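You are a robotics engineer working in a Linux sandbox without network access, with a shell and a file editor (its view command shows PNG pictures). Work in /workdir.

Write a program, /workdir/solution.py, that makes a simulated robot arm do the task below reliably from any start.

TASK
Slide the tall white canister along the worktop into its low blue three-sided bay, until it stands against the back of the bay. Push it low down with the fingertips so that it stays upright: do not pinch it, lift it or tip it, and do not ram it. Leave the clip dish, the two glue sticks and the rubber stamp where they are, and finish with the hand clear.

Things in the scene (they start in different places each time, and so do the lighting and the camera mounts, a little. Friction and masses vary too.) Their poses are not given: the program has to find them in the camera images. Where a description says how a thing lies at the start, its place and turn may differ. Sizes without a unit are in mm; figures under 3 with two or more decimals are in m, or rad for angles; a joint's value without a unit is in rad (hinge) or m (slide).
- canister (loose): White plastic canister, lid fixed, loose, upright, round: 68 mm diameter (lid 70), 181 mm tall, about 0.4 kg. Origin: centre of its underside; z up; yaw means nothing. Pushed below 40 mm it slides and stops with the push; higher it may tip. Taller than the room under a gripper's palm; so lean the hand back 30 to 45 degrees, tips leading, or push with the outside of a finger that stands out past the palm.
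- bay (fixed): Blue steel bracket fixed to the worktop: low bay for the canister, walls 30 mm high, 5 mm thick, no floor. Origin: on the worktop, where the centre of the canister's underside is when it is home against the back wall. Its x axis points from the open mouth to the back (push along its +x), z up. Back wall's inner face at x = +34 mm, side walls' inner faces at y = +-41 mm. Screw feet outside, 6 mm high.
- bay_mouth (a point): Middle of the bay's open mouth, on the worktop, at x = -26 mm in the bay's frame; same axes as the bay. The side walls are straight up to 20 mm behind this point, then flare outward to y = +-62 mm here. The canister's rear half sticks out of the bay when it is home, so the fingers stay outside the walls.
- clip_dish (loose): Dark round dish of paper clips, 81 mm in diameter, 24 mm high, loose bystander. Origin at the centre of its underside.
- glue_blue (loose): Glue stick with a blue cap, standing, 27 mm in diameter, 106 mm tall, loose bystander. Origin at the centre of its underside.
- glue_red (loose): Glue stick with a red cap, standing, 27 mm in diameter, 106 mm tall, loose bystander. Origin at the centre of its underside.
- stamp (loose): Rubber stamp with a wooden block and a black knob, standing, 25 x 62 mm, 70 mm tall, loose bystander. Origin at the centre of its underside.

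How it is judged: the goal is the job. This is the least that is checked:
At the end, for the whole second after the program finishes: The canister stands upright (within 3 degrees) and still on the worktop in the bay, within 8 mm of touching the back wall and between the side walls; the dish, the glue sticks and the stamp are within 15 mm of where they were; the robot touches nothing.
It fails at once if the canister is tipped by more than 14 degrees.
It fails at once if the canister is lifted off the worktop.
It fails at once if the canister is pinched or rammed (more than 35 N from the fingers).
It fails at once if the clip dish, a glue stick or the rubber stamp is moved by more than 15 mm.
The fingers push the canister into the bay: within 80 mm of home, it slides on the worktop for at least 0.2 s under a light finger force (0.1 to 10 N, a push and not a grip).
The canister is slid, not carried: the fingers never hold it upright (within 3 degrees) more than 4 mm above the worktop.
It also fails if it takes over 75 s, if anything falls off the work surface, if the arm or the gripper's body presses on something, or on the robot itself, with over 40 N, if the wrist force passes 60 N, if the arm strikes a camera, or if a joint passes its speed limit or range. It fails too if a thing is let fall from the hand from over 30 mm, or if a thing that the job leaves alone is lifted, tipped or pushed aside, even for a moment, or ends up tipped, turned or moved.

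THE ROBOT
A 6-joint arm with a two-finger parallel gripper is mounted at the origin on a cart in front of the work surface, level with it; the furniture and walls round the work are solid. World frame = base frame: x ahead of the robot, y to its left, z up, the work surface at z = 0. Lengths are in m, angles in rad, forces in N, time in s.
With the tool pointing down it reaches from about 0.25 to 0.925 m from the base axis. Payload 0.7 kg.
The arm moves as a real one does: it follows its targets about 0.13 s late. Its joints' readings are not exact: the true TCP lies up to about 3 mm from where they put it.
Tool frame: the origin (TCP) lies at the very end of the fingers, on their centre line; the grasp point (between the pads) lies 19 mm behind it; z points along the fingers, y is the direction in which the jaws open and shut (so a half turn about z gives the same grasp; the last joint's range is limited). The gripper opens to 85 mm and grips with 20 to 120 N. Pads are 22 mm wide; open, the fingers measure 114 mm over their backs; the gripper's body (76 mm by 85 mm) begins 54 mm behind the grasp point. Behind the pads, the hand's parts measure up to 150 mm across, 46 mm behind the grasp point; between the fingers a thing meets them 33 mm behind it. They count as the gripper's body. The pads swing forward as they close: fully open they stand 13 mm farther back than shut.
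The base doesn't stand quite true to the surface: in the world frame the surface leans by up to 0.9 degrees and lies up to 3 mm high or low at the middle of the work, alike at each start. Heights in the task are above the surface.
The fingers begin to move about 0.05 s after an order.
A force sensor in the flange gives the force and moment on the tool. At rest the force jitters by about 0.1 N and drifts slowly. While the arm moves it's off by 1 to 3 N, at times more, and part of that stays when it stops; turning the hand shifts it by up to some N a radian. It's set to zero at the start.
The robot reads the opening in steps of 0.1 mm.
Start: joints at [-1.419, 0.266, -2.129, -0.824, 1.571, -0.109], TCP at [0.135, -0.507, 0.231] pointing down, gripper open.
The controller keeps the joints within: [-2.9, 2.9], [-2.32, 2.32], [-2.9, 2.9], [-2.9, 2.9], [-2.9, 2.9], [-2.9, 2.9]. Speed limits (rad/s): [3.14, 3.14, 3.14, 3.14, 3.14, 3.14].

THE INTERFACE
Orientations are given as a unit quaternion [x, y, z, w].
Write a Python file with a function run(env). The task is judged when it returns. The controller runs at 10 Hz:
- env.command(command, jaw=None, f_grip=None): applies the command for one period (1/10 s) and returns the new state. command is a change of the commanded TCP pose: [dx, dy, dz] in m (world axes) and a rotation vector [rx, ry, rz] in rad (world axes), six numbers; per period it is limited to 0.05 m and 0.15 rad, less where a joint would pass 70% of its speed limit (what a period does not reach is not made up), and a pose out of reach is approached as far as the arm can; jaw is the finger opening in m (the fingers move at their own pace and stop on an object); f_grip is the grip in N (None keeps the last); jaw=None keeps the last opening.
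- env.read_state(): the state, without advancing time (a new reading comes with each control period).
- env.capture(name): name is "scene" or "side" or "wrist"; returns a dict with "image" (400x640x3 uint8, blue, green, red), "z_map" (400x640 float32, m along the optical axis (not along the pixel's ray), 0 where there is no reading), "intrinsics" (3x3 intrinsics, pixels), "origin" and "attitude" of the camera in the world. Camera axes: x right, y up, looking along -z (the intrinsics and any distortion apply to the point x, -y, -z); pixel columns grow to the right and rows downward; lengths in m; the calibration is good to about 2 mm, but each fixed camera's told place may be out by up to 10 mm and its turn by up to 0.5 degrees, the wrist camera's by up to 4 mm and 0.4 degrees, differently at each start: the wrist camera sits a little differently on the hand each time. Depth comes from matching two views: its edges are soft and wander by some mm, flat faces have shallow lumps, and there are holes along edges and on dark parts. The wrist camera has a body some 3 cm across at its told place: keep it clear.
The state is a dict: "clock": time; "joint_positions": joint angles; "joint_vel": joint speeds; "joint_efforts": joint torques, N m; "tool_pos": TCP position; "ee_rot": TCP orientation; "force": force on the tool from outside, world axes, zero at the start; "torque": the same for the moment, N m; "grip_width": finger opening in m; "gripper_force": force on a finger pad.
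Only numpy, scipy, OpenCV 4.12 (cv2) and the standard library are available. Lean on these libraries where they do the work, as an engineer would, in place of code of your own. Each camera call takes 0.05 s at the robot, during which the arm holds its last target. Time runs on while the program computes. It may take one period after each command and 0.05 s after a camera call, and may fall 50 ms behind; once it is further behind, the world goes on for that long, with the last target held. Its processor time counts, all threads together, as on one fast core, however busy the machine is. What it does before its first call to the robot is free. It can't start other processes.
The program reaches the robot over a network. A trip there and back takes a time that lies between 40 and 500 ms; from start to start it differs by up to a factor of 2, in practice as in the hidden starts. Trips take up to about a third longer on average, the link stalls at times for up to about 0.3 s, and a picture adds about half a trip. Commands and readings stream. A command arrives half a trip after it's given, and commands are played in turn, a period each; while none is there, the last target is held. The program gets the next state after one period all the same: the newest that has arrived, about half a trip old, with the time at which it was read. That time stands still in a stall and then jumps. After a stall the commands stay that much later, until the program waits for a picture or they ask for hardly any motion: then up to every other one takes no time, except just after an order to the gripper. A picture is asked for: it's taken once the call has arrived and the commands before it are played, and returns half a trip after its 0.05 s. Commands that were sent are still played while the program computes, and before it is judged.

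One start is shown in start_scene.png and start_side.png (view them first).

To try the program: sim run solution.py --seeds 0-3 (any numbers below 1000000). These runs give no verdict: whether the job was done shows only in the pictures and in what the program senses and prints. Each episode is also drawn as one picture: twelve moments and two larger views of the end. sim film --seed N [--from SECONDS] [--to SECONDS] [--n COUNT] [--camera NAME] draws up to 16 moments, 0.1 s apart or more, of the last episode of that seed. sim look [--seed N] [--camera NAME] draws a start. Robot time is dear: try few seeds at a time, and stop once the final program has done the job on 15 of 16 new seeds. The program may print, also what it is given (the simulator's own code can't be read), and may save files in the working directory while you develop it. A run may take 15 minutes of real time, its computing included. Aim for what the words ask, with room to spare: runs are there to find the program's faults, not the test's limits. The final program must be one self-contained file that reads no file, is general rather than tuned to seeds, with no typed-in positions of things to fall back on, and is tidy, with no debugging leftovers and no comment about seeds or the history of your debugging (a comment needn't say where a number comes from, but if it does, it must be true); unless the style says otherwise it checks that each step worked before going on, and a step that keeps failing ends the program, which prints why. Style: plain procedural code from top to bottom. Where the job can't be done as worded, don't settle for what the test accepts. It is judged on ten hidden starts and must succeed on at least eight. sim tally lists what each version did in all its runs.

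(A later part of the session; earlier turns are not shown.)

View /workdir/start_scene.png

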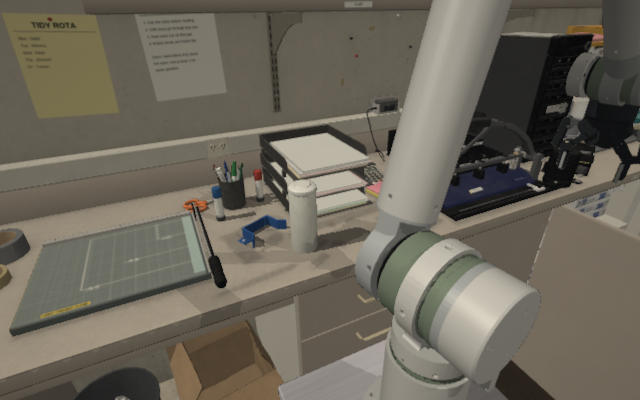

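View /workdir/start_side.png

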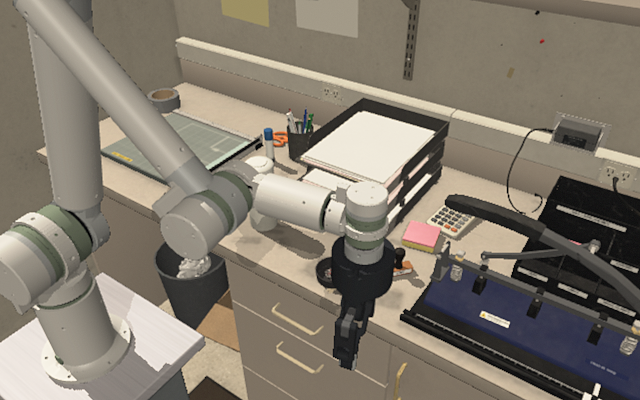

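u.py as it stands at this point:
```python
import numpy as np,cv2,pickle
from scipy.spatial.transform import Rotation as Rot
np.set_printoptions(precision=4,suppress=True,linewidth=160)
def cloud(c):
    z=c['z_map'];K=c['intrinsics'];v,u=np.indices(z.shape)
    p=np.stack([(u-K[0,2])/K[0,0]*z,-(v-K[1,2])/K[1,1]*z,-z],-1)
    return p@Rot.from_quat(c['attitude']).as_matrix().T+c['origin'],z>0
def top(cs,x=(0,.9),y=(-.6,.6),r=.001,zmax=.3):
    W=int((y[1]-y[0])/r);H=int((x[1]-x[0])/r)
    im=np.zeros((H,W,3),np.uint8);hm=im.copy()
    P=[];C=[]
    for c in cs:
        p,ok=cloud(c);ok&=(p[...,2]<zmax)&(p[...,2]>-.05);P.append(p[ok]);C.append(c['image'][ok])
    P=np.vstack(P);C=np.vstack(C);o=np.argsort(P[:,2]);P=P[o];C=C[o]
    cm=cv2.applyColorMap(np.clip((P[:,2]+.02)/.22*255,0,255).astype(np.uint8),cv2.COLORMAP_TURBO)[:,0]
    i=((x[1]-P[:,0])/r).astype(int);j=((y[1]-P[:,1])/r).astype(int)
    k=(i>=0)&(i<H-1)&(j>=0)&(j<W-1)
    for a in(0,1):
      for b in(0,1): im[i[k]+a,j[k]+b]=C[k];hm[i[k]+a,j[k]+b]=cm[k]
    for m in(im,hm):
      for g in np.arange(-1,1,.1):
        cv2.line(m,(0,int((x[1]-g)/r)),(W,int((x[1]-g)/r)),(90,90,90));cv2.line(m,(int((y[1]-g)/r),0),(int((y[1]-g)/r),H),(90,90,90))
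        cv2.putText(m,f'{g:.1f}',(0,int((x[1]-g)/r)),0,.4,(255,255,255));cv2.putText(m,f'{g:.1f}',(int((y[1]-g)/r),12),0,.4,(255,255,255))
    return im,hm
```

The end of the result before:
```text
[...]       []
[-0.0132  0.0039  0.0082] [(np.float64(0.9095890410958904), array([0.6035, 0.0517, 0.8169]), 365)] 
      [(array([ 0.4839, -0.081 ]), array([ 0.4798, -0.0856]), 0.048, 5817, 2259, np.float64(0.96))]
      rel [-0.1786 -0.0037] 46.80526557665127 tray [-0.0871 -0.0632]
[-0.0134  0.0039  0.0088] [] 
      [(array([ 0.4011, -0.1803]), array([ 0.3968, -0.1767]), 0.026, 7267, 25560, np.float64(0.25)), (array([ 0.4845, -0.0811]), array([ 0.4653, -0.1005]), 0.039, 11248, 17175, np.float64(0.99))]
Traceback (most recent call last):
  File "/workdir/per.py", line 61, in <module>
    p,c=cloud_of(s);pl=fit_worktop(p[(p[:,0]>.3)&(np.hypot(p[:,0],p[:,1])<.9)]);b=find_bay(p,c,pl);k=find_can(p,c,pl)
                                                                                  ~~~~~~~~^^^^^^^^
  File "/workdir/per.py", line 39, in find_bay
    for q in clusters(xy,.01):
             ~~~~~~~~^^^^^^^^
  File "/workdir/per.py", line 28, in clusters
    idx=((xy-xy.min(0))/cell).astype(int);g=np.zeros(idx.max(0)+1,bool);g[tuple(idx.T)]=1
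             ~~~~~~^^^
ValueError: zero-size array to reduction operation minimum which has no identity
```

```bash
cd /workdir; cat > arm.py <<'E'
from u import *
from scipy.optimize import least_squares
AX=np.array([[0,0,1],[0,1,0],[0,-1,0],[0,1,0],[0,0,1],[0,-1,0.]])
LK=np.array([[0,0,.2548],[0,0,.4607],[0,0,.3438],[0,.0572,0],[0,0,.1672],[0,-.2158,0]])
E0=Rot.from_matrix([[0,-1,0],[0,0,-1],[1,0,0]])
def fk(q):
    T=Rot.identity();p=np.zeros(3);P=[]
    for i in range(6):T=T*Rot.from_rotvec(q[i]*AX[i]);p=p+T.apply(LK[i]);P.append(p)
    return np.array(P),T*E0
def ik(p,R,q0=np.array([-.79,.7,-2.59,-1.65,2.35,-1.67])):
    def f(q):
        P,T=fk(q);return np.r_[P[-1]-p,.2*(T*R.inv()).as_rotvec()]
    return least_squares(f,q0).x
def att(h,lean,roll=0): return Rot.from_euler('z',h)*Rot.from_euler('x',-roll)*Rot.from_euler('y',-lean)*Rot.from_euler('x',np.pi)
if __name__=='__main__':
  print(fk(np.array([-1.419,.266,-2.129,-.824,1.571,-.109]))[0])
  r=np.radians
  print('ref',fk(ik([.43,-.14,.1],att(.3,.78)))[0][2:5].ravel())
  for p in([.385,-.06],[.39,-.14],[.42,-.25],[.57,.03],[.54,0]):
    for h in(20,30,45,65):
      for lean,roll in((35,0),(40,0),(40,12)):
        q=ik(np.r_[p,.02],att(r(h),r(lean),r(roll)));P,_=fk(q)
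        print(p,h,lean,roll,q.round(2),'w1',P[2].round(2),'w2',P[4].round(2))
E
python3 arm.py
python3 -c "
from u import *
L,C=pickle.load(open('d/p1.pkl','rb'))
cv2.imwrite('m.png',np.vstack([np.hstack([c['scene']['image'],c['side']['image']]) for c in C[3:]]))"
```

View /workdir/m.png

```text
[[ 0.      0.      0.2548]
 [ 0.0183 -0.1197  0.6993]
 [ 0.0536 -0.3505  0.4469]
 [ 0.1102 -0.3419  0.4469]
 [ 0.1354 -0.5071  0.4469]
 [ 0.1355 -0.5071  0.2311]]
ref [ 0.1361 -0.1254  0.179   0.1749 -0.0834  0.179   0.285  -0.1849  0.2534]
[0.385, -0.06] 20 35 0 [-0.56  1.64 -2.8  -3.28  2.04 -0.81] w1 [ 0.11 -0.07  0.13] w2 [ 0.27 -0.1   0.2 ]
[0.385, -0.06] 20 40 0 [-0.61  1.72 -2.78 -3.37  2.12 -0.83] w1 [ 0.1  -0.07  0.11] w2 [ 0.25 -0.11  0.19]
[0.385, -0.06] 20 40 12 [-0.53  1.8  -2.72 -3.57  1.97 -0.82] w1 [ 0.1  -0.06  0.08] w2 [ 0.24 -0.08  0.18]
[0.385, -0.06] 30 35 0 [-0.6   1.54 -2.82 -3.08  2.12 -1.04] w1 [ 0.11 -0.08  0.15] w2 [ 0.28 -0.12  0.2 ]
[0.385, -0.06] 30 40 0 [-0.65  1.62 -2.8  -3.17  2.21 -1.07] w1 [ 0.1  -0.08  0.13] w2 [ 0.26 -0.13  0.19]
[0.385, -0.06] 30 40 12 [-0.6   1.76 -2.75 -3.46  2.11 -1.05] w1 [ 0.1  -0.06  0.1 ] w2 [ 0.25 -0.1   0.18]
[0.385, -0.06] 45 35 0 [-0.63  1.31 -2.8  -2.65  2.17 -1.39] w1 [ 0.13 -0.1   0.18] w2 [ 0.3  -0.15  0.2 ]
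[0.385, -0.06] 45 40 0 [-0.68  1.37 -2.8  -2.69  2.26 -1.43] w1 [ 0.12 -0.1   0.17] w2 [ 0.29 -0.16  0.19]
[0.385, -0.06] 45 40 12 [-0.67  1.63 -2.8  -3.16  2.24 -1.42] w1 [ 0.1  -0.08  0.13] w2 [ 0.26 -0.13  0.18]
[0.385, -0.06] 65 35 0 [-0.63  0.97 -2.71 -1.97  2.17 -1.81] w1 [ 0.17 -0.12  0.22] w2 [ 0.33 -0.17  0.2 ]
[0.385, -0.06] 65 40 0 [-0.67  0.97 -2.7  -1.91  2.25 -1.87] w1 [ 0.16 -0.13  0.22] w2 [ 0.33 -0.19  0.19]
[0.385, -0.06] 65 40 12 [-0.69  1.25 -2.78 -2.45  2.29 -1.91] w1 [ 0.13 -0.11  0.18] w2 [ 0.3  -0.17  0.18]
[0.39, -0.14] 20 35 0 [-0.76  1.4  -2.74 -2.88  2.11 -1.03] w1 [ 0.12 -0.11  0.15] w2 [ 0.27 -0.18  0.2 ]
[0.39, -0.14] 20 40 0 [-0.8   1.48 -2.73 -2.97  2.2  -1.05] w1 [ 0.11 -0.11  0.13] w2 [ 0.26 -0.19  0.19]
[0.39, -0.14] 20 40 12 [-0.76  1.63 -2.7  -3.27  2.1  -1.04] w1 [ 0.1 -0.1  0.1] w2 [ 0.25 -0.16  0.18]
[0.39, -0.14] 30 35 0 [-0.79  1.28 -2.74 -2.62  2.16 -1.25] w1 [ 0.13 -0.13  0.17] w2 [ 0.28 -0.2   0.2 ]
[0.39, -0.14] 30 40 0 [-0.83  1.34 -2.73 -2.68  2.25 -1.29] w1 [ 0.12 -0.13  0.16] w2 [ 0.27 -0.21  0.19]
[0.39, -0.14] 30 40 12 [-0.8   1.55 -2.72 -3.09  2.2  -1.28] w1 [ 0.1  -0.11  0.12] w2 [ 0.25 -0.18  0.18]
[0.39, -0.14] 45 35 0 [-0.8   1.05 -2.69 -2.16  2.18 -1.58] w1 [ 0.14 -0.15  0.2 ] w2 [ 0.3  -0.23  0.2 ]
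[0.39, -0.14] 45 40 0 [-0.84  1.08 -2.69 -2.15  2.27 -1.64] w1 [ 0.14 -0.15  0.19] w2 [ 0.29 -0.24  0.19]
[0.39, -0.14] 45 40 12 [-0.84  1.34 -2.73 -2.66  2.28 -1.64] w1 [ 0.12 -0.13  0.15] w2 [ 0.27 -0.21  0.18]
[0.39, -0.14] 65 35 0 [-0.78  0.82 -2.56 -1.58  2.14 -1.98] w1 [ 0.18 -0.18  0.23] w2 [ 0.34 -0.25  0.2 ]
[0.39, -0.14] 65 40 0 [-0.81  0.82 -2.54 -1.49  2.21 -2.04] w1 [ 0.18 -0.19  0.23] w2 [ 0.33 -0.27  0.19]
[0.39, -0.14] 65 40 12 [-0.84  0.99 -2.65 -1.92  2.28 -2.11] w1 [ 0.15 -0.17  0.21] w2 [ 0.3  -0.25  0.18]
[0.42, -0.25] 20 35 0 [-0.9   1.09 -2.52 -2.25  2.15 -1.19] w1 [ 0.16 -0.2   0.16] w2 [ 0.3  -0.29  0.2 ]
[0.42, -0.25] 20 40 0 [-0.94  1.14 -2.52 -2.32  2.24 -1.21] w1 [ 0.15 -0.2   0.15] w2 [ 0.29 -0.3   0.19]
[0.42, -0.25] 20 40 12 [-0.91  1.3  -2.52 -2.68  2.17 -1.2 ] w1 [ 0.14 -0.18  0.11] w2 [ 0.28 -0.27  0.18]
[0.42, -0.25] 30 35 0 [-0.91  1.   -2.49 -2.01  2.18 -1.41] w1 [ 0.17 -0.22  0.18] w2 [ 0.31 -0.31  0.2 ]
[0.42, -0.25] 30 40 0 [-0.95  1.03 -2.49 -2.04  2.26 -1.44] w1 [ 0.16 -0.22  0.17] w2 [ 0.3  -0.32  0.19]
[0.42, -0.25] 30 40 12 [-0.94  1.2  -2.52 -2.45  2.24 -1.44] w1 [ 0.14 -0.19  0.13] w2 [ 0.28 -0.29  0.18]
[0.42, -0.25] 45 35 0 [-0.91  0.87 -2.41 -1.62  2.18 -1.73] w1 [ 0.19 -0.24  0.21] w2 [ 0.33 -0.34  0.2 ]
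[0.42, -0.25] 45 40 0 [-0.95  0.88 -2.41 -1.59  2.26 -1.78] w1 [ 0.18 -0.25  0.21] w2 [ 0.32 -0.35  0.19]
[0.42, -0.25] 45 40 12 [-0.96  1.03 -2.49 -2.01  2.29 -1.8 ] w1 [ 0.15 -0.22  0.17] w2 [ 0.3  -0.32  0.18]
[0.42, -0.25] 65 35 0 [-0.89  0.76 -2.28 -1.17  2.11 -2.11] w1 [ 0.22 -0.27  0.25] w2 [ 0.37 -0.36  0.2 ]
[0.42, -0.25] 65 40 0 [-0.91  0.77 -2.25 -1.08  2.18 -2.17] w1 [ 0.22 -0.29  0.25] w2 [ 0.36 -0.38  0.19]
[0.42, -0.25] 65 40 12 [-0.95  0.84 -2.36 -1.4   2.26 -2.24] w1 [ 0.19 -0.26  0.22] w2 [ 0.33 -0.36  0.18]
[0.57, 0.03] 20 35 0 [-0.15  1.17 -2.32 -2.47  1.85 -0.42] w1 [ 0.3  -0.05  0.11] w2 [ 0.45 -0.01  0.2 ]
[0.57, 0.03] 20 40 0 [-0.17  1.24 -2.3  -2.6   1.9  -0.41] w1 [ 0.3  -0.05  0.09] w2 [ 0.44 -0.02  0.19]
[0.57, 0.03] 20 40 12 [-0.1   1.29 -2.29 -2.72  1.71 -0.47] w1 [ 0.3  -0.03  0.07] w2 [0.43 0.01 0.18]
[0.57, 0.03] 30 35 0 [-0.19  1.14 -2.31 -2.37  1.96 -0.62] w1 [ 0.31 -0.06  0.12] w2 [ 0.46 -0.03  0.2 ]
[0.57, 0.03] 30 40 0 [-0.21  1.21 -2.3  -2.5   2.02 -0.61] w1 [ 0.3  -0.07  0.1 ] w2 [ 0.45 -0.04  0.19]
[0.57, 0.03] 30 40 12 [-0.15  1.27 -2.29 -2.67  1.85 -0.65] w1 [ 0.29 -0.05  0.08] w2 [ 0.43 -0.01  0.18]
[0.57, 0.03] 45 35 0 [-0.24  1.08 -2.3  -2.16  2.08 -0.93] w1 [ 0.32 -0.08  0.14] w2 [ 0.48 -0.06  0.2 ]
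[0.57, 0.03] 45 40 0 [-0.26  1.13 -2.3  -2.26  2.16 -0.93] w1 [ 0.31 -0.08  0.12] w2 [ 0.47 -0.07  0.19]
[0.57, 0.03] 45 40 12 [-0.23  1.23 -2.3  -2.52  2.05 -0.95] w1 [ 0.3  -0.07  0.09] w2 [ 0.45 -0.04  0.18]
[0.57, 0.03] 65 35 0 [-0.27  0.96 -2.25 -1.75  2.17 -1.36] w1 [ 0.34 -0.09  0.18] w2 [ 0.52 -0.08  0.2 ]
[0.57, 0.03] 65 40 0 [-0.3   0.99 -2.25 -1.79  2.26 -1.39] w1 [ 0.34 -0.1   0.17] w2 [ 0.51 -0.1   0.19]
[0.57, 0.03] 65 40 12 [-0.29  1.11 -2.29 -2.15  2.23 -1.38] w1 [ 0.31 -0.09  0.13] w2 [ 0.48 -0.08  0.18]
[0.54, 0] 20 35 0 [-0.23  1.2  -2.4  -2.56  1.89 -0.5 ] w1 [ 0.27 -0.06  0.11] w2 [ 0.42 -0.04  0.2 ]
[0.54, 0] 20 40 0 [-0.25  1.27 -2.38 -2.69  1.94 -0.49] w1 [ 0.26 -0.07  0.09] w2 [ 0.41 -0.05  0.19]
[0.54, 0] 20 40 12 [-0.18  1.33 -2.37 -2.83  1.76 -0.54] w1 [ 0.26 -0.05  0.07] w2 [ 0.4  -0.02  0.18]
[0.54, 0] 30 35 0 [-0.27  1.16 -2.4  -2.44  1.99 -0.7 ] w1 [ 0.27 -0.08  0.12] w2 [ 0.43 -0.06  0.2 ]
[0.54, 0] 30 40 0 [-0.3   1.23 -2.39 -2.57  2.06 -0.69] w1 [ 0.26 -0.08  0.1 ] w2 [ 0.42 -0.07  0.19]
[0.54, 0] 30 40 12 [-0.24  1.31 -2.37 -2.77  1.91 -0.73] w1 [ 0.26 -0.06  0.08] w2 [ 0.4  -0.04  0.18]
[0.54, 0] 45 35 0 [-0.32  1.08 -2.38 -2.2   2.11 -1.02] w1 [ 0.28 -0.09  0.15] w2 [ 0.45 -0.09  0.2 ]
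[0.54, 0] 45 40 0 [-0.35  1.14 -2.38 -2.29  2.19 -1.02] w1 [ 0.27 -0.1   0.13] w2 [ 0.44 -0.1   0.19]
[0.54, 0] 45 40 12 [-0.31  1.25 -2.38 -2.59  2.09 -1.03] w1 [ 0.26 -0.08  0.1 ] w2 [ 0.42 -0.07  0.18]
[0.54, 0] 65 35 0 [-0.34  0.94 -2.32 -1.76  2.18 -1.45] w1 [ 0.31 -0.11  0.19] w2 [ 0.49 -0.11  0.2 ]
[0.54, 0] 65 40 0 [-0.37  0.97 -2.33 -1.78  2.27 -1.49] w1 [ 0.31 -0.12  0.18] w2 [ 0.48 -0.13  0.19]
[0.54, 0] 65 40 12 [-0.37  1.1  -2.37 -2.17  2.25 -1.48] w1 [ 0.28 -0.11  0.14] w2 [ 0.45 -0.11  0.18]
```

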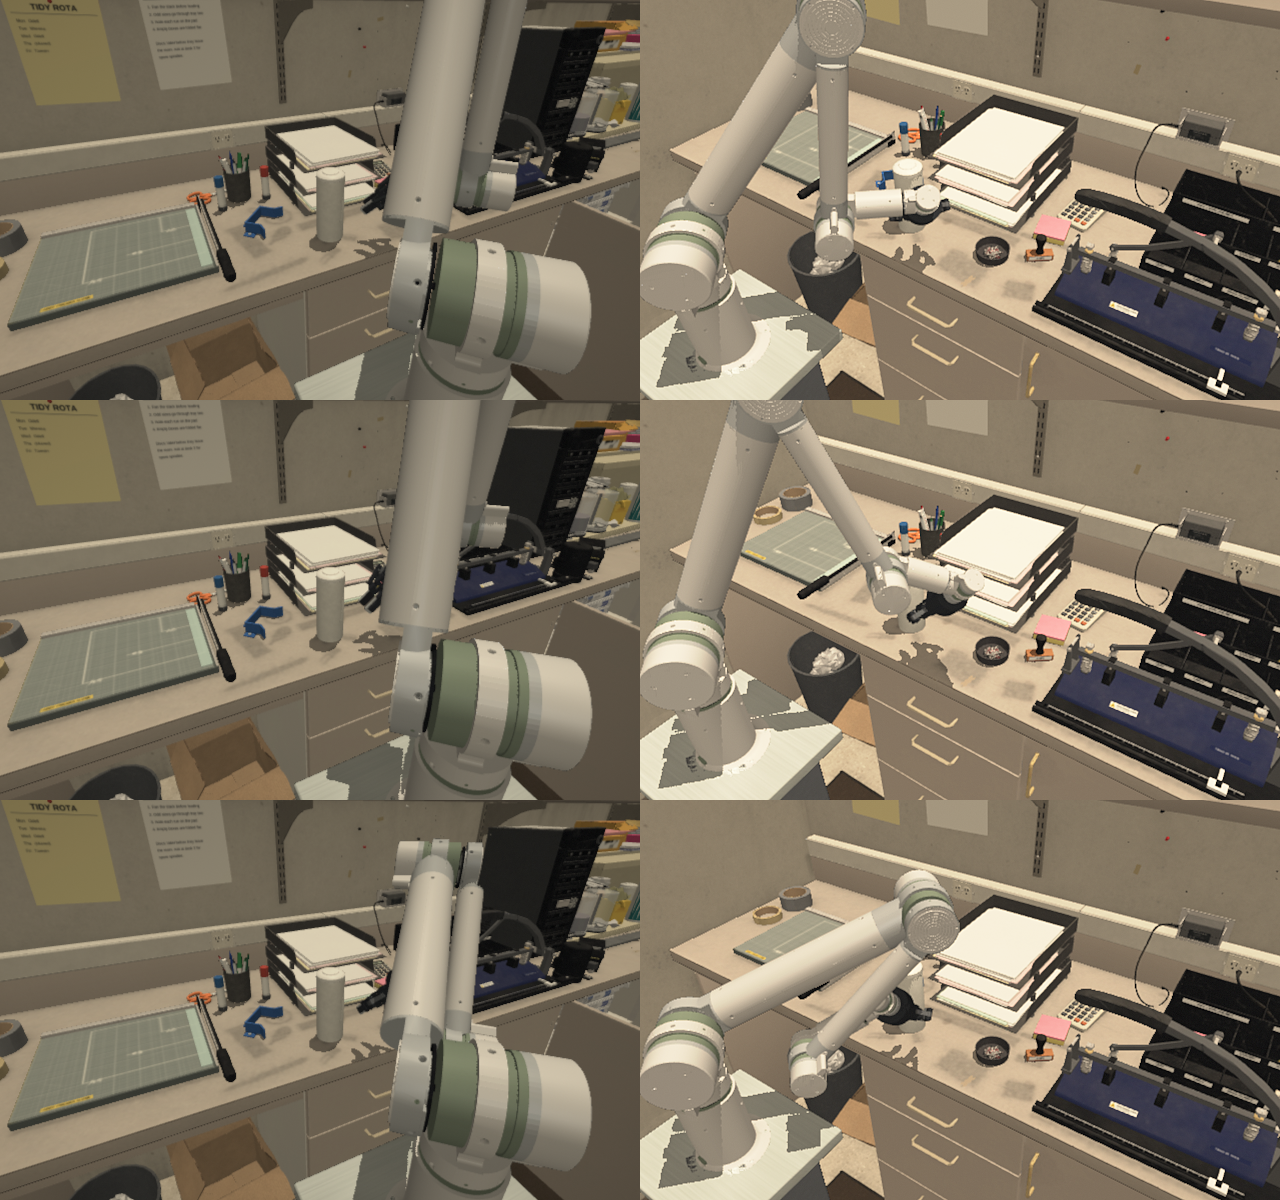

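```bash
cd /workdir; cat > solution.py <<'E'
"""Slide the white canister into its blue bay with the fingertips.

The hand leans back with the jaws a little open, so that the two fingertips form a
notch which keeps the round canister centred while it is pushed.  The canister goes
in two straight legs: to a staging point on the bay's axis, then along the axis until
the force sensor feels the back wall.  For each leg the hand's yaw and sideways roll
are chosen to keep it clear of the clutter and the arm clear of its limits.

Positions are in the worktop's frame (the world frame levelled to the measured
surface) unless they are called "world".  A bay pose is (x, y, heading).  A stance is
the hand's (heading, roll).
"""
import itertools

import cv2
import numpy as np
from scipy import ndimage
from scipy.optimize import least_squares
from scipy.spatial.transform import Rotation

# Canister, and the centre line of the bay's walls in the bay's frame.
RADIUS = 0.034
WALLS = np.array([[-0.0278, 0.0637], [-0.007, 0.0435], [0.0365, 0.0435],
                  [0.0365, -0.0435], [-0.007, -0.0435], [-0.0278, -0.0637]])

# Arm.
REACH = 0.925
SHOULDER_HEIGHT, UPPER_ARM, FOREARM = 0.2548, 0.4607, 0.3438
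WRIST_OFFSET, WRIST_LINK, WRIST_TO_TCP = 0.0572, 0.1672, 0.2158
JOINT_LIMIT = 2.9

# Hand.  Boxes in the tool frame: centre x, centre y, half x, half y, front z, back z.
JAW = 0.030
PAD_HALF_WIDTH = 0.011
HAND_BOXES = [(0, 0, 0.011, 0.023, 0, -0.012), (0, 0, 0.011, 0.029, -0.012, -0.045),
              (0, 0, 0.014, 0.047, -0.045, -0.060), (0, 0, 0.018, 0.058, -0.060, -0.078),
              (0, 0, 0.019, 0.068, -0.078, -0.115), (0, 0, 0.038, 0.043, -0.073, -0.165),
              (0, 0, 0.045, 0.045, -0.165, -0.260), (0.07, -0.01, 0.02, 0.03, -0.130, -0.170)]
CAMERA_IN_TOOL = np.array([0.070, -0.019, -0.143])
CAMERA_TILT = np.radians(16)

# Pushing.
LEAN = np.radians(40)
TIP_CLEARANCE = 0.010       # lowest fingertip corner above the worktop
STANDOFF = 0.014            # fingertips behind the canister when not pushing
TRAVEL_HEIGHT = 0.26        # TCP height at which the hand passes over the canister
CHECKPOINT = 0.045          # distance from home of the last camera check
CREEP_RANGE = 0.007         # the back wall is felt for this far either side of home
CREEP_LEAD = 0.0010         # most that the target may lead the arm while feeling
SEAT_FORCE = 3.0            # rise in the pushing force that means the back wall
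BUMP_FORCE = 12.0           # sudden change of force that stops any move
TRAVEL_SPEED, NEAR_SPEED, PUSH_SPEED, ENTRY_SPEED, TURN_SPEED = 0.22, 0.10, 0.035, 0.02, 0.6
PERIOD = 0.1
CELL = 0.004                # obstacle map resolution
LAST_RETRY_TIME = 47.0


class StepFailed(Exception):
    """A step did not work; the message says why."""


def unit(angle):
    return np.array([np.cos(angle), np.sin(angle)])


def to_bay(xy, bay):
    """Points in the bay's frame."""
    return (xy - bay[:2]) @ np.array([unit(bay[2]), unit(bay[2] + np.pi / 2)]).T


def bearing(start, goal):
    return np.arctan2(goal[1] - start[1], goal[0] - start[0])


# ---------------------------------------------------------------- seeing

def point_cloud(shot, max_step):
    """World points and their colours, without the hand's own fingers far from the
    worktop's depth or pixels whose neighbours differ by over max_step in depth."""
    depth, k = shot["z_map"], shot["intrinsics"]
    kernel = np.ones((3, 3), np.uint8)
    step = cv2.dilate(depth, kernel) - cv2.erode(np.where(depth > 0, depth, np.float32(9)), kernel)
    rows, cols = np.nonzero((depth > 0) & (step < max_step))
    z = depth[rows, cols]
    local = np.c_[(cols - k[0, 2]) / k[0, 0] * z, (k[1, 2] - rows) / k[1, 1] * z, -z]
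    points = local @ Rotation.from_quat(shot["attitude"]).as_matrix().T + shot["origin"]
    near = np.hypot(points[:, 0], points[:, 1]) < REACH
    return points[near], shot["image"][rows[near], cols[near]].astype(float)


def fit_worktop(points):
    """The worktop's frame in the world, as (rotation, origin)."""
    points = points[(np.abs(points[:, 2]) < 0.025) & (points[:, 0] > 0.25)][::7]
    if len(points) < 300:
        raise StepFailed("the worktop is not in view")
    design = np.c_[points[:, :2], np.ones(len(points))]
    plane = np.array([0, 0, np.median(points[:, 2])])
    for band in (0.012, 0.006, 0.003, 0.002):
        on = np.abs(design @ plane - points[:, 2]) < band
        plane = np.linalg.lstsq(design[on], points[on, 2], rcond=None)[0]
    return Rotation.from_rotvec([plane[1], -plane[0], 0]), np.array([0, 0, plane[2]])


def levelled(points, worktop):
    return (points - worktop[1]) @ worktop[0].as_matrix()


def clusters(xy, cell):
    """Connected groups of at least 40 points."""
    if len(xy) == 0:
        return []
    index = tuple(((xy - xy.min(0)) / cell).astype(int).T)
    grid = np.zeros(np.max(index, axis=1) + 1, bool)
    grid[index] = True
    labels = ndimage.label(grid, np.ones((3, 3)))[0][index]
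    return [xy[labels == n] for n in np.flatnonzero(np.bincount(labels) >= 40)]


def wall_distance(bay, xy):
    """Distance of each point from the walls of a bay at the given pose."""
    offsets = to_bay(xy, bay)[:, None] - WALLS[:-1]
    sides = np.diff(WALLS, axis=0)
    along = np.clip((offsets * sides).sum(2) / (sides ** 2).sum(1), 0, 1)
    return np.linalg.norm(offsets - along[..., None] * sides, axis=2).min(1)


def find_bay(points, colours):
    """Pose of the low blue shape that best fits the bay's walls, or None."""
    blue, green, red = colours.T
    low_blue = ((points[:, 2] > 0.014) & (points[:, 2] < 0.04)
                & (blue > 1.35 * red + 4) & (blue > 1.1 * green))
    best, best_share = None, 0.65
    for xy in clusters(points[low_blue, :2], 0.012):
        if not 0.09 < np.linalg.norm(np.ptp(xy, axis=0)) < 0.22:
            continue
        xy = xy[::len(xy) // 400 + 1]
        fits = [least_squares(wall_distance, np.r_[xy.mean(0), heading], args=(xy,), loss="soft_l1",
                              f_scale=0.003, x_scale=[1, 1, 20], max_nfev=30)
                for heading in np.arange(6) * np.pi / 3]
        fit = min(fits, key=lambda f: f.cost)
        share = np.mean(fit.fun < 0.005)
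        if share > best_share:
            best, best_share = np.r_[fit.x[:2], bearing((0, 0), unit(fit.x[2]))], share
    return best


def fit_canister(points, guess):
    """Centre of the upright cylinder near the guess and the share of points on it."""
    side = points[(points[:, 2] > 0.04) & (points[:, 2] < 0.155)
                  & (np.linalg.norm(points[:, :2] - guess, axis=1) < RADIUS + 0.022), :2]
    if len(side) < 100:
        return guess, 0.0
    side = side[::len(side) // 1500 + 1]
    fit = least_squares(lambda centre: np.linalg.norm(side - centre, axis=1) - RADIUS, guess,
                        loss="cauchy", f_scale=0.002)
    return fit.x, np.mean(np.abs(fit.fun) < 0.004)


def find_canister(points):
    """Centre of the thing with the canister's height and girth, or None."""
    best, best_share = None, 0.75
    for lid in clusters(points[(points[:, 2] > 0.16) & (points[:, 2] < 0.19), :2], 0.006):
        middle, radius = cv2.minEnclosingCircle(lid.astype(np.float32))
        if 0.02 < radius < 0.06:
            centre, share = fit_canister(points, np.array(middle))
            if share > best_share:
                best, best_share = centre, share
    return best


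def clearance_map(points, canister):
    """Distance to the nearest obstacle on a grid round the canister, and the grid's corner.
    Everything under a seen point counts as solid; the worktop and canister are left out."""
    corner = np.r_[canister - 0.34, 0]
    shape = (170, 170, 75)
    points = points[(points[:, 2] > 0.008)
                    & (np.linalg.norm(points[:, :2] - canister, axis=1) > RADIUS + 0.012)]
    index = np.round((points - corner) / CELL).astype(int)
    counts = np.zeros(shape, np.int32)
    np.add.at(counts, tuple(index[((index >= 0) & (index < shape)).all(1)].T), 1)
    solid = np.cumsum(counts[..., ::-1], axis=2)[..., ::-1] >= 4
    return ndimage.distance_transform_edt(~solid, sampling=CELL), corner


# ---------------------------------------------------------------- planning

def attitude(heading, lean, roll):
    """Fingers leading along the heading, camera on top; a positive roll swings the wrist left."""
    return Rotation.from_euler("ZXY", [heading, -roll, -lean]) * Rotation.from_euler("x", np.pi)


def pushing_pose(centre, stance, gap=0.0):
    """TCP pose with the fingertips' notch `gap` behind a canister at `centre`."""
    heading, roll = stance
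    rotation = attitude(heading, LEAN, roll)
    matrix = rotation.as_matrix()
    notch_to_centre = np.sqrt(RADIUS ** 2 - (JAW / 2 * np.cos(roll)) ** 2)
    xy = centre - (notch_to_centre + gap) * unit(heading) - PAD_HALF_WIDTH * matrix[:2, 0]
    lowest_corner = np.abs(matrix[2, :2]) @ HAND_BOXES[0][2:4]
    return np.r_[xy, TIP_CLEARANCE + lowest_corner], rotation


def viewing_pose(camera, heading):
    """TCP pose that puts the wrist camera at the given place, looking straight down."""
    rotation = attitude(heading, CAMERA_TILT, 0)
    return camera - rotation.apply(CAMERA_IN_TOOL), rotation


def hand_outline():
    """Points on the sides of the hand's boxes, in the tool frame."""
    ring = [p for p in itertools.product((-1, 0, 1), repeat=2) if any(p)]
    return np.array([(x + a * half_x, y + b * half_y, z)
                     for x, y, half_x, half_y, front, back in HAND_BOXES
                     for z in np.linspace(front, back, int((front - back) / 0.02) + 2)
                     for a, b in ring])


HAND_OUTLINE = hand_outline()


def arm_margin(tcps, rotation):
    """Room left to the elbow's and wrist's limits and between the wrist and the base
    or worktop, over the given TCP positions: 0 is none, 1 is ample."""
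    fingers = rotation.apply([0, 0, 1])
    wrist = tcps - WRIST_TO_TCP * fingers
    radial = np.sqrt(wrist[:, 0] ** 2 + wrist[:, 1] ** 2 - WRIST_OFFSET ** 2)
    base = np.arctan2(wrist[:, 1], wrist[:, 0]) - np.arctan2(WRIST_OFFSET, radial)
    link_pitch = np.arctan2(-fingers[2], fingers[:2] @ unit(base))
    out = radial - WRIST_LINK * np.sin(link_pitch)
    height = wrist[:, 2] - WRIST_LINK * np.cos(link_pitch)
    up = height - SHOULDER_HEIGHT
    elbow = np.arccos(np.clip((out ** 2 + up ** 2 - UPPER_ARM ** 2 - FOREARM ** 2)
                              / (2 * UPPER_ARM * FOREARM), -1, 1))
    shoulder = np.arctan2(out, up) - np.arctan2(FOREARM * np.sin(elbow),
                                                UPPER_ARM + FOREARM * np.cos(elbow))
    wrist_joint = link_pitch - shoulder - elbow
    return np.min([(JOINT_LIMIT - 0.03 - elbow) / 0.12,
                   (JOINT_LIMIT - 0.05 - np.abs(wrist_joint)) / 0.25,
                   (out - 0.15) / 0.05, (height - 0.06) / 0.04])


def clearance(obstacles, points):
    distances, corner = obstacles
    return ndimage.map_coordinates(distances, ((points - corner) / CELL).reshape(-1, 3).T,
                                   order=1, mode="nearest").min()


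def choose_stance(obstacles, start, goal):
    """Best stance for a straight push, as (score, stance).  A score above 0 is safe."""
    options = []
    for skew, roll in itertools.product(np.radians([-12, -6, 0, 6, 12]),
                                        np.radians([-18, -12, -6, 0, 6, 12, 18])):
        stance = np.array([bearing(start, goal) + skew, roll])
        first, rotation = pushing_pose(start, stance, STANDOFF)
        tcps = np.linspace(first, pushing_pose(goal, stance)[0], 16)
        hand = clearance(obstacles, tcps[:, None] + rotation.apply(HAND_OUTLINE))
        margin = min(1.0, (hand - 0.004) / 0.016, arm_margin(tcps, rotation))
        options.append((margin * (1 - 4 * skew ** 2 - 1.5 * roll ** 2), stance))
    return max(options, key=lambda option: option[0])


def plan_legs(obstacles, canister, bay):
    """The pushes that take the canister home, as a list of (goal, stance)."""
    home = bay[:2]
    along, across = to_bay(canister, bay)
    if along > -0.10 and abs(across) < 0.006 - 0.15 * along:
        start = np.minimum(along, -CHECKPOINT) * unit(bay[2]) + home
        routes = [[start, home]]
    else:
        stages = [home - back * unit(bay[2]) for back in (0.075, 0.095, 0.115, 0.135)]
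        routes = [[canister, stage, home] for stage in stages
                  if np.linalg.norm(stage - canister) > 0.015
                  and clearance(obstacles, np.linspace(np.r_[canister, 0.01], np.r_[stage, 0.01], 30))
                  > RADIUS + 0.008]
    best, best_score = None, 0.0
    for route in routes:
        scores, stances = zip(*[choose_stance(obstacles, a, b) for a, b in zip(route, route[1:])])
        turn = np.arccos(np.clip(unit(stances[0][0]) @ unit(stances[-1][0]), -1, 1))
        score = min(scores) * (1 - 0.1 * turn)
        if score > best_score:
            best, best_score = list(zip(route[1:], stances)), score
    if best is None:
        raise StepFailed("there is no room to push the canister to the bay")
    return best


# ---------------------------------------------------------------- moving
# `robot` is a dict: the env, the worktop's frame and the last commanded world pose.

def send(robot, position, rotation):
    """Command a world pose for one period and return the state."""
    last_position, last_rotation = robot["target"]
    robot["target"] = position, rotation
    change = np.r_[position - last_position, (rotation * last_rotation.inv()).as_rotvec()]
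    return robot["env"].command(change, jaw=JAW)


def target_pose(robot):
    """The last commanded pose in the worktop's frame."""
    position, rotation = robot["target"]
    return levelled(position, robot["worktop"]), robot["worktop"][0].inv() * rotation


def follow(robot, pose_at, duration):
    """Ease along pose_at(0..1).  On a bump, retrace the last second and a half and fail."""
    tilt, origin = robot["worktop"]
    steps = max(3, int(np.ceil(duration / PERIOD)) + 4)
    ramp = np.minimum(np.arange(1, steps + 1), np.arange(steps, 0, -1)).clip(max=5)
    sent, forces = [robot["target"]], [robot["env"].read_state()["force"]]
    for fraction in np.cumsum(ramp) / ramp.sum():
        position, rotation = pose_at(fraction)
        sent.append((tilt.apply(position) + origin, tilt * rotation))
        forces.append(send(robot, *sent[-1])["force"])
        recent = np.array(forces[-12:])
        if np.linalg.norm(recent[-2:] - recent[0], axis=1).min() > BUMP_FORCE:
            for pose in sent[-2:-17:-1]:
                send(robot, *pose)
            raise StepFailed("the hand met an unexpected force")


def move(robot, position, rotation, speed):
    """Move in a straight line."""
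    start, start_rotation = target_pose(robot)
    turn = (rotation * start_rotation.inv()).as_rotvec()
    follow(robot, lambda f: (start + f * (position - start), Rotation.from_rotvec(f * turn) * start_rotation),
           max(np.linalg.norm(position - start) / speed, np.linalg.norm(turn) / TURN_SPEED))


def rise(robot):
    """Go straight up to travel height."""
    position, rotation = target_pose(robot)
    if position[2] < TRAVEL_HEIGHT - 0.005:
        move(robot, np.r_[position[:2], TRAVEL_HEIGHT], rotation, TRAVEL_SPEED)


def settle(robot):
    """Wait until the arm stands at its target and return the state."""
    for _ in range(30):
        state = send(robot, *robot["target"])
        if (np.linalg.norm(state["tool_pos"] - robot["target"][0]) < 0.0015
                and np.abs(state["joint_vel"]).max() < 0.012):
            return state
    robot["target"] = state["tool_pos"], Rotation.from_quat(state["ee_rot"])
    raise StepFailed("the arm did not reach its target")


def look_down(robot, camera, heading):
    """Carry the wrist camera to a place over the worktop and take a picture."""
    move(robot, *viewing_pose(camera, heading), TRAVEL_SPEED)
    settle(robot)
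    shot = robot["env"].capture("wrist")
    shot["z_map"] = np.where(shot["z_map"] > 0.175, shot["z_map"], np.float32(0))  # drop the fingers
    return shot


# ---------------------------------------------------------------- the job

def locate_roughly(env):
    """Rough bay pose and canister centre from the fixed cameras."""
    bay = canister = None
    for name in ("scene", "side", "scene"):
        points, colours = point_cloud(env.capture(name), 0.06)
        points = levelled(points, fit_worktop(points))
        bay = find_bay(points, colours) if bay is None else bay
        canister = find_canister(points) if canister is None else canister
        if bay is not None and canister is not None:
            return bay, canister
    if bay is None:
        raise StepFailed("the fixed cameras do not show the bay")
    return bay, bay[:2] - 0.25 * unit(bay[2])  # hidden by the arm: look for it before the mouth


def look_at_canister(robot, guess, heading):
    """Look from a little behind and above the canister, so that its side shows."""
    return look_down(robot, np.r_[guess - 0.10 * unit(heading), 0.44], heading)


def survey(robot, bay, canister):
    """Measure the worktop, bay, canister and obstacles with the wrist camera."""
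    shots = [look_at_canister(robot, canister, 0.0),
             look_down(robot, np.r_[bay[:2] - 0.04 * unit(bay[2]), 0.41], bay[2])]
    clouds = [point_cloud(shot, 0.03) for shot in shots]
    worktop = robot["worktop"] = fit_worktop(clouds[1][0])
    bay = find_bay(levelled(clouds[1][0], worktop), clouds[1][1])
    canister = find_canister(levelled(clouds[0][0], worktop))
    if bay is None or canister is None:
        raise StepFailed("the wrist camera does not show the " + ("bay" if bay is None else "canister"))
    solid = np.vstack([point_cloud(shot, 0.012)[0] for shot in shots])
    return bay, canister, clearance_map(levelled(solid, worktop), canister)


def camera_bias(robot, centre):
    """Check that the canister sits in the notch, which is at `centre`.  Returns how far
    from there the camera sees it, which is the camera's error relative to the fingers."""
    settle(robot)
    points, _ = point_cloud(robot["env"].capture("wrist"), 0.012)
    seen, share = fit_canister(levelled(points, robot["worktop"]), centre)
    if share < 0.7 or np.linalg.norm(seen - centre) > 0.012:
        raise StepFailed("the canister is not upright between the fingertips")
    return seen - centre


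def swing_round(robot, centre, old, new):
    """Let go of the canister and carry the hand round it into a new stance."""
    move(robot, *pushing_pose(centre, old, STANDOFF / 2), PUSH_SPEED)
    change = np.array([bearing((0, 0), unit(new[0] - old[0])), new[1] - old[1]])
    follow(robot, lambda f: pushing_pose(centre, old + f * change, STANDOFF / 2),
           np.linalg.norm(change) / (TURN_SPEED / 2))


def feel_for_wall(robot, heading):
    """Creep ahead until the force rises.  The target never leads the last reading by
    more than CREEP_LEAD, so a slow or stalled link cannot make the hand ram the wall."""
    ahead = robot["worktop"][0].apply(np.r_[unit(heading), 0])
    settle(robot)
    start, rotation = robot["target"]
    state = send(robot, start, rotation)
    pushes, sent = [], 0.0
    for _ in range(150):
        pushes.append(-state["force"] @ ahead)
        if len(pushes) > 4 and min(pushes[-2:]) - np.median(pushes[:-2]) > SEAT_FORCE:
            return
        reached = (state["tool_pos"] - start) @ ahead
        if reached > 2 * CREEP_RANGE:
            break
        sent = np.clip(reached + CREEP_LEAD, sent, sent + 0.0003)
        state = send(robot, start + sent * ahead, rotation)
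    raise StepFailed("the back wall was not felt where it should be")


def push_home(robot, canister, bay, legs):
    """Come down behind the canister and push it along the legs to the back wall."""
    stance = legs[0][1]
    position, rotation = pushing_pose(canister, stance, STANDOFF)
    move(robot, np.r_[position[:2], TRAVEL_HEIGHT], rotation, TRAVEL_SPEED)
    move(robot, position + [0, 0, 0.04], rotation, 1.5 * NEAR_SPEED)
    move(robot, position, rotation, NEAR_SPEED / 2)
    axis, bias = unit(bay[2]), np.zeros(2)
    try:
        for (goal, stance), (_, next_stance) in zip(legs, legs[1:]):
            move(robot, *pushing_pose(goal, stance), PUSH_SPEED)
            bias = camera_bias(robot, goal)
            swing_round(robot, goal, stance, next_stance)
            stance = next_stance
        if to_bay(canister, bay)[0] < -CHECKPOINT - 0.01:
            checkpoint = bay[:2] - bias - CHECKPOINT * axis
            move(robot, *pushing_pose(checkpoint, stance), PUSH_SPEED)
            bias = camera_bias(robot, checkpoint)
        move(robot, *pushing_pose(bay[:2] - bias - CREEP_RANGE * axis, stance), ENTRY_SPEED)
        feel_for_wall(robot, bay[2])
    finally:
        position, rotation = target_pose(robot)
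        move(robot, position - np.r_[STANDOFF * unit(stance[0]), 0], rotation, NEAR_SPEED)
        rise(robot)


def do_job(env):
    state = env.read_state()
    robot = {"env": env, "worktop": (Rotation.identity(), np.zeros(3)),
             "target": (state["tool_pos"], Rotation.from_quat(state["ee_rot"]))}
    bay, canister = locate_roughly(env)
    rise(robot)
    try:
        bay, canister, obstacles = survey(robot, bay, canister)
    except StepFailed as problem:
        print(f"Looking again: {problem}.")
        bay, canister, obstacles = survey(robot, bay, canister + 0.03 * unit(bay[2]))

    while True:
        legs = plan_legs(obstacles, canister, bay)
        try:
            push_home(robot, canister, bay, legs)
        except StepFailed as problem:
            print(f"Push cut short: {problem}.")
        hand, rotation = target_pose(robot)
        shot = look_at_canister(robot, hand[:2] + 0.05 * unit(bay[2]), bay[2])
        canister = find_canister(levelled(point_cloud(shot, 0.03)[0], robot["worktop"]))
        if canister is None:
            raise StepFailed("no upright canister is in view after the push")
        along, across = to_bay(canister, bay)
        where = f"{-along * 1000:.1f} mm from the back wall and {across * 1000:.1f} mm off the bay's axis"
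        if along > -0.004 and abs(across) < 0.010:
            print(f"Done: the canister stands {where}.")
            return
        if env.read_state()["clock"] > LAST_RETRY_TIME:
            raise StepFailed(f"no time for another push; the canister stands {where}")
        print(f"Pushing again: the canister stands {where}.")


def run(env):
    try:
        do_job(env)
    except StepFailed as problem:
        print(f"Stopped: {problem}.")
E
cat > mkdbg.sh <<'E'
cat solution.py - > dbg.py <<'X'

import pickle,time
_run=run
class Rec:
    def __init__(s,e): s.e=e;s.L=[];s.C=[];s.N=[]
    def command(s,c,**k):
        r=s.e.command(c,**k);s.L.append((np.array(c),r));return r
    def read_state(s): return s.e.read_state()
    def capture(s,n):
        r=s.e.capture(n);s.C.append((n,len(s.L),dict(r)));return r
def run(env):
    np.set_printoptions(precision=4,suppress=True,linewidth=200)
    r=Rec(env);g=globals()
    def wrap(n,show):
        f=g[n]
        def w(*a):
            i=len(r.L);o=f(*a);r.N.append((n,i,len(r.L),show(a,o)));print(f"{env.read_state()['clock']:.1f}",n,r.N[-1][3]);return o
        g[n]=w
    wrap('locate_roughly',lambda a,o:o);wrap('survey',lambda a,o:(o[0],o[1],to_bay(o[1],o[0])));wrap('camera_bias',lambda a,o:o*1000)
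    def pl(a,o):
        out=[];st=a[1]
        for gl,s in o:
            f,R=pushing_pose(st,s,STANDOFF);t=np.linspace(f,pushing_pose(gl,s)[0],30)
            out.append(f"to{to_bay(gl,a[2])[0]:.3f} hd{np.degrees(s[0]):.0f} sk{np.degrees(s[0]-bearing(st,gl)):.0f} roll{np.degrees(s[1]):.0f} clr{1000*clearance(a[0],t[:,None]+R.apply(HAND_OUTLINE)):.0f} arm{arm_margin(t,R):.2f}");st=gl
        return out
    wrap('plan_legs',pl);wrap('feel_for_wall',lambda a,o:a[1])
    try:_run(r)
    finally:
        n=f"d/run_{r.C[0][2]['origin'][0]:.6f}.pkl";print(n,'maxq',np.abs([l[1]['joint_positions'] for l in r.L]).max(0).round(2))
        pickle.dump((r.L,r.C,r.N),open(n,'wb'))
X
E
sh mkdbg.sh
python3 - <<'E'
from arm import *
import solution as S,time
L,C=pickle.load(open('d/p1.pkl','rb'))
cl=[S.point_cloud(c['wrist'],.03) for c in C];w=S.fit_worktop(cl[1][0])
print([np.median(S.levelled(p,w)[abs(p[:,2])<.01][:,2]) for p,_ in cl])
for p,c in cl: print(S.find_bay(S.levelled(p,w),c),S.find_canister(S.levelled(p,w)),S.fit_canister(S.levelled(p,w),np.array([.48,-.08])))
sh=[dict(c['wrist']) for c in C[:2]]
for s in sh:s['z_map']=np.where(s['z_map']>.175,s['z_map'],np.float32(0))
t=time.time();can=np.array([.4845,-.081]);ob=S.clearance_map(S.levelled(np.vstack([S.point_cloud(s,.012)[0] for s in sh]),w),can);print(time.time()-t)
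legs=S.plan_legs(ob,can,np.array([.603,.051,.82]));print(legs,time.time()-t)
for g,s in legs:
    p,R=S.pushing_pose(g,s);q=ik(p,R);print(p,q,fk(q)[0][2],S.arm_margin(p[None],R),S.clearance(ob,p+R.apply(S.HAND_OUTLINE)))
cv2.imwrite('m.png',cv2.resize(np.hstack([np.clip(ob[0][::-1,::-1,k]*4000,0,255) for k in(2,20)]).astype('u1'),None,fx=4,fy=4,interpolation=0))
import glob
for f in sorted(glob.glob('d/sc_*')):
    p,c=S.point_cloud(pickle.load(open(f,'rb')),.06);p=S.levelled(p,S.fit_worktop(p));print(S.find_bay(p,c),S.find_canister(p))
E
```

View /workdir/m.png

```text
[np.float64(-0.0002982615673439795), np.float64(2.4072360880559332e-05), np.float64(-0.0020411544383293055), np.float64(-0.0016309652084125995), np.float64(-0.0020604303048066715), np.float64(-0.0010674796920044861)]
[0.6029 0.0506 0.8205] None (array([ 0.48, -0.08]), 0.0)
[0.6025 0.0508 0.8243] None (array([ 0.482 , -0.0806]), np.float64(0.9941520467836257))
[0.6027 0.0515 0.8211] [ 0.4826 -0.0807] (array([ 0.4826, -0.0807]), np.float64(0.9935897435897436))
None [ 0.4832 -0.0808] (array([ 0.4832, -0.0808]), np.float64(1.0))
None [ 0.4843 -0.0823] (array([ 0.4843, -0.0823]), np.float64(0.9993108201240524))
None [ 0.4831 -0.0789] (array([ 0.4831, -0.0789]), np.float64(0.9992887624466572))
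0.7772691249847412
Traceback (most recent call last):
  File "<stdin>", line 10, in <module>
  File "/workdir/solution.py", line 283, in plan_legs
    raise StepFailed("there is no room to push the canister to the bay")
solution.StepFailed: there is no room to push the canister to the bay
```

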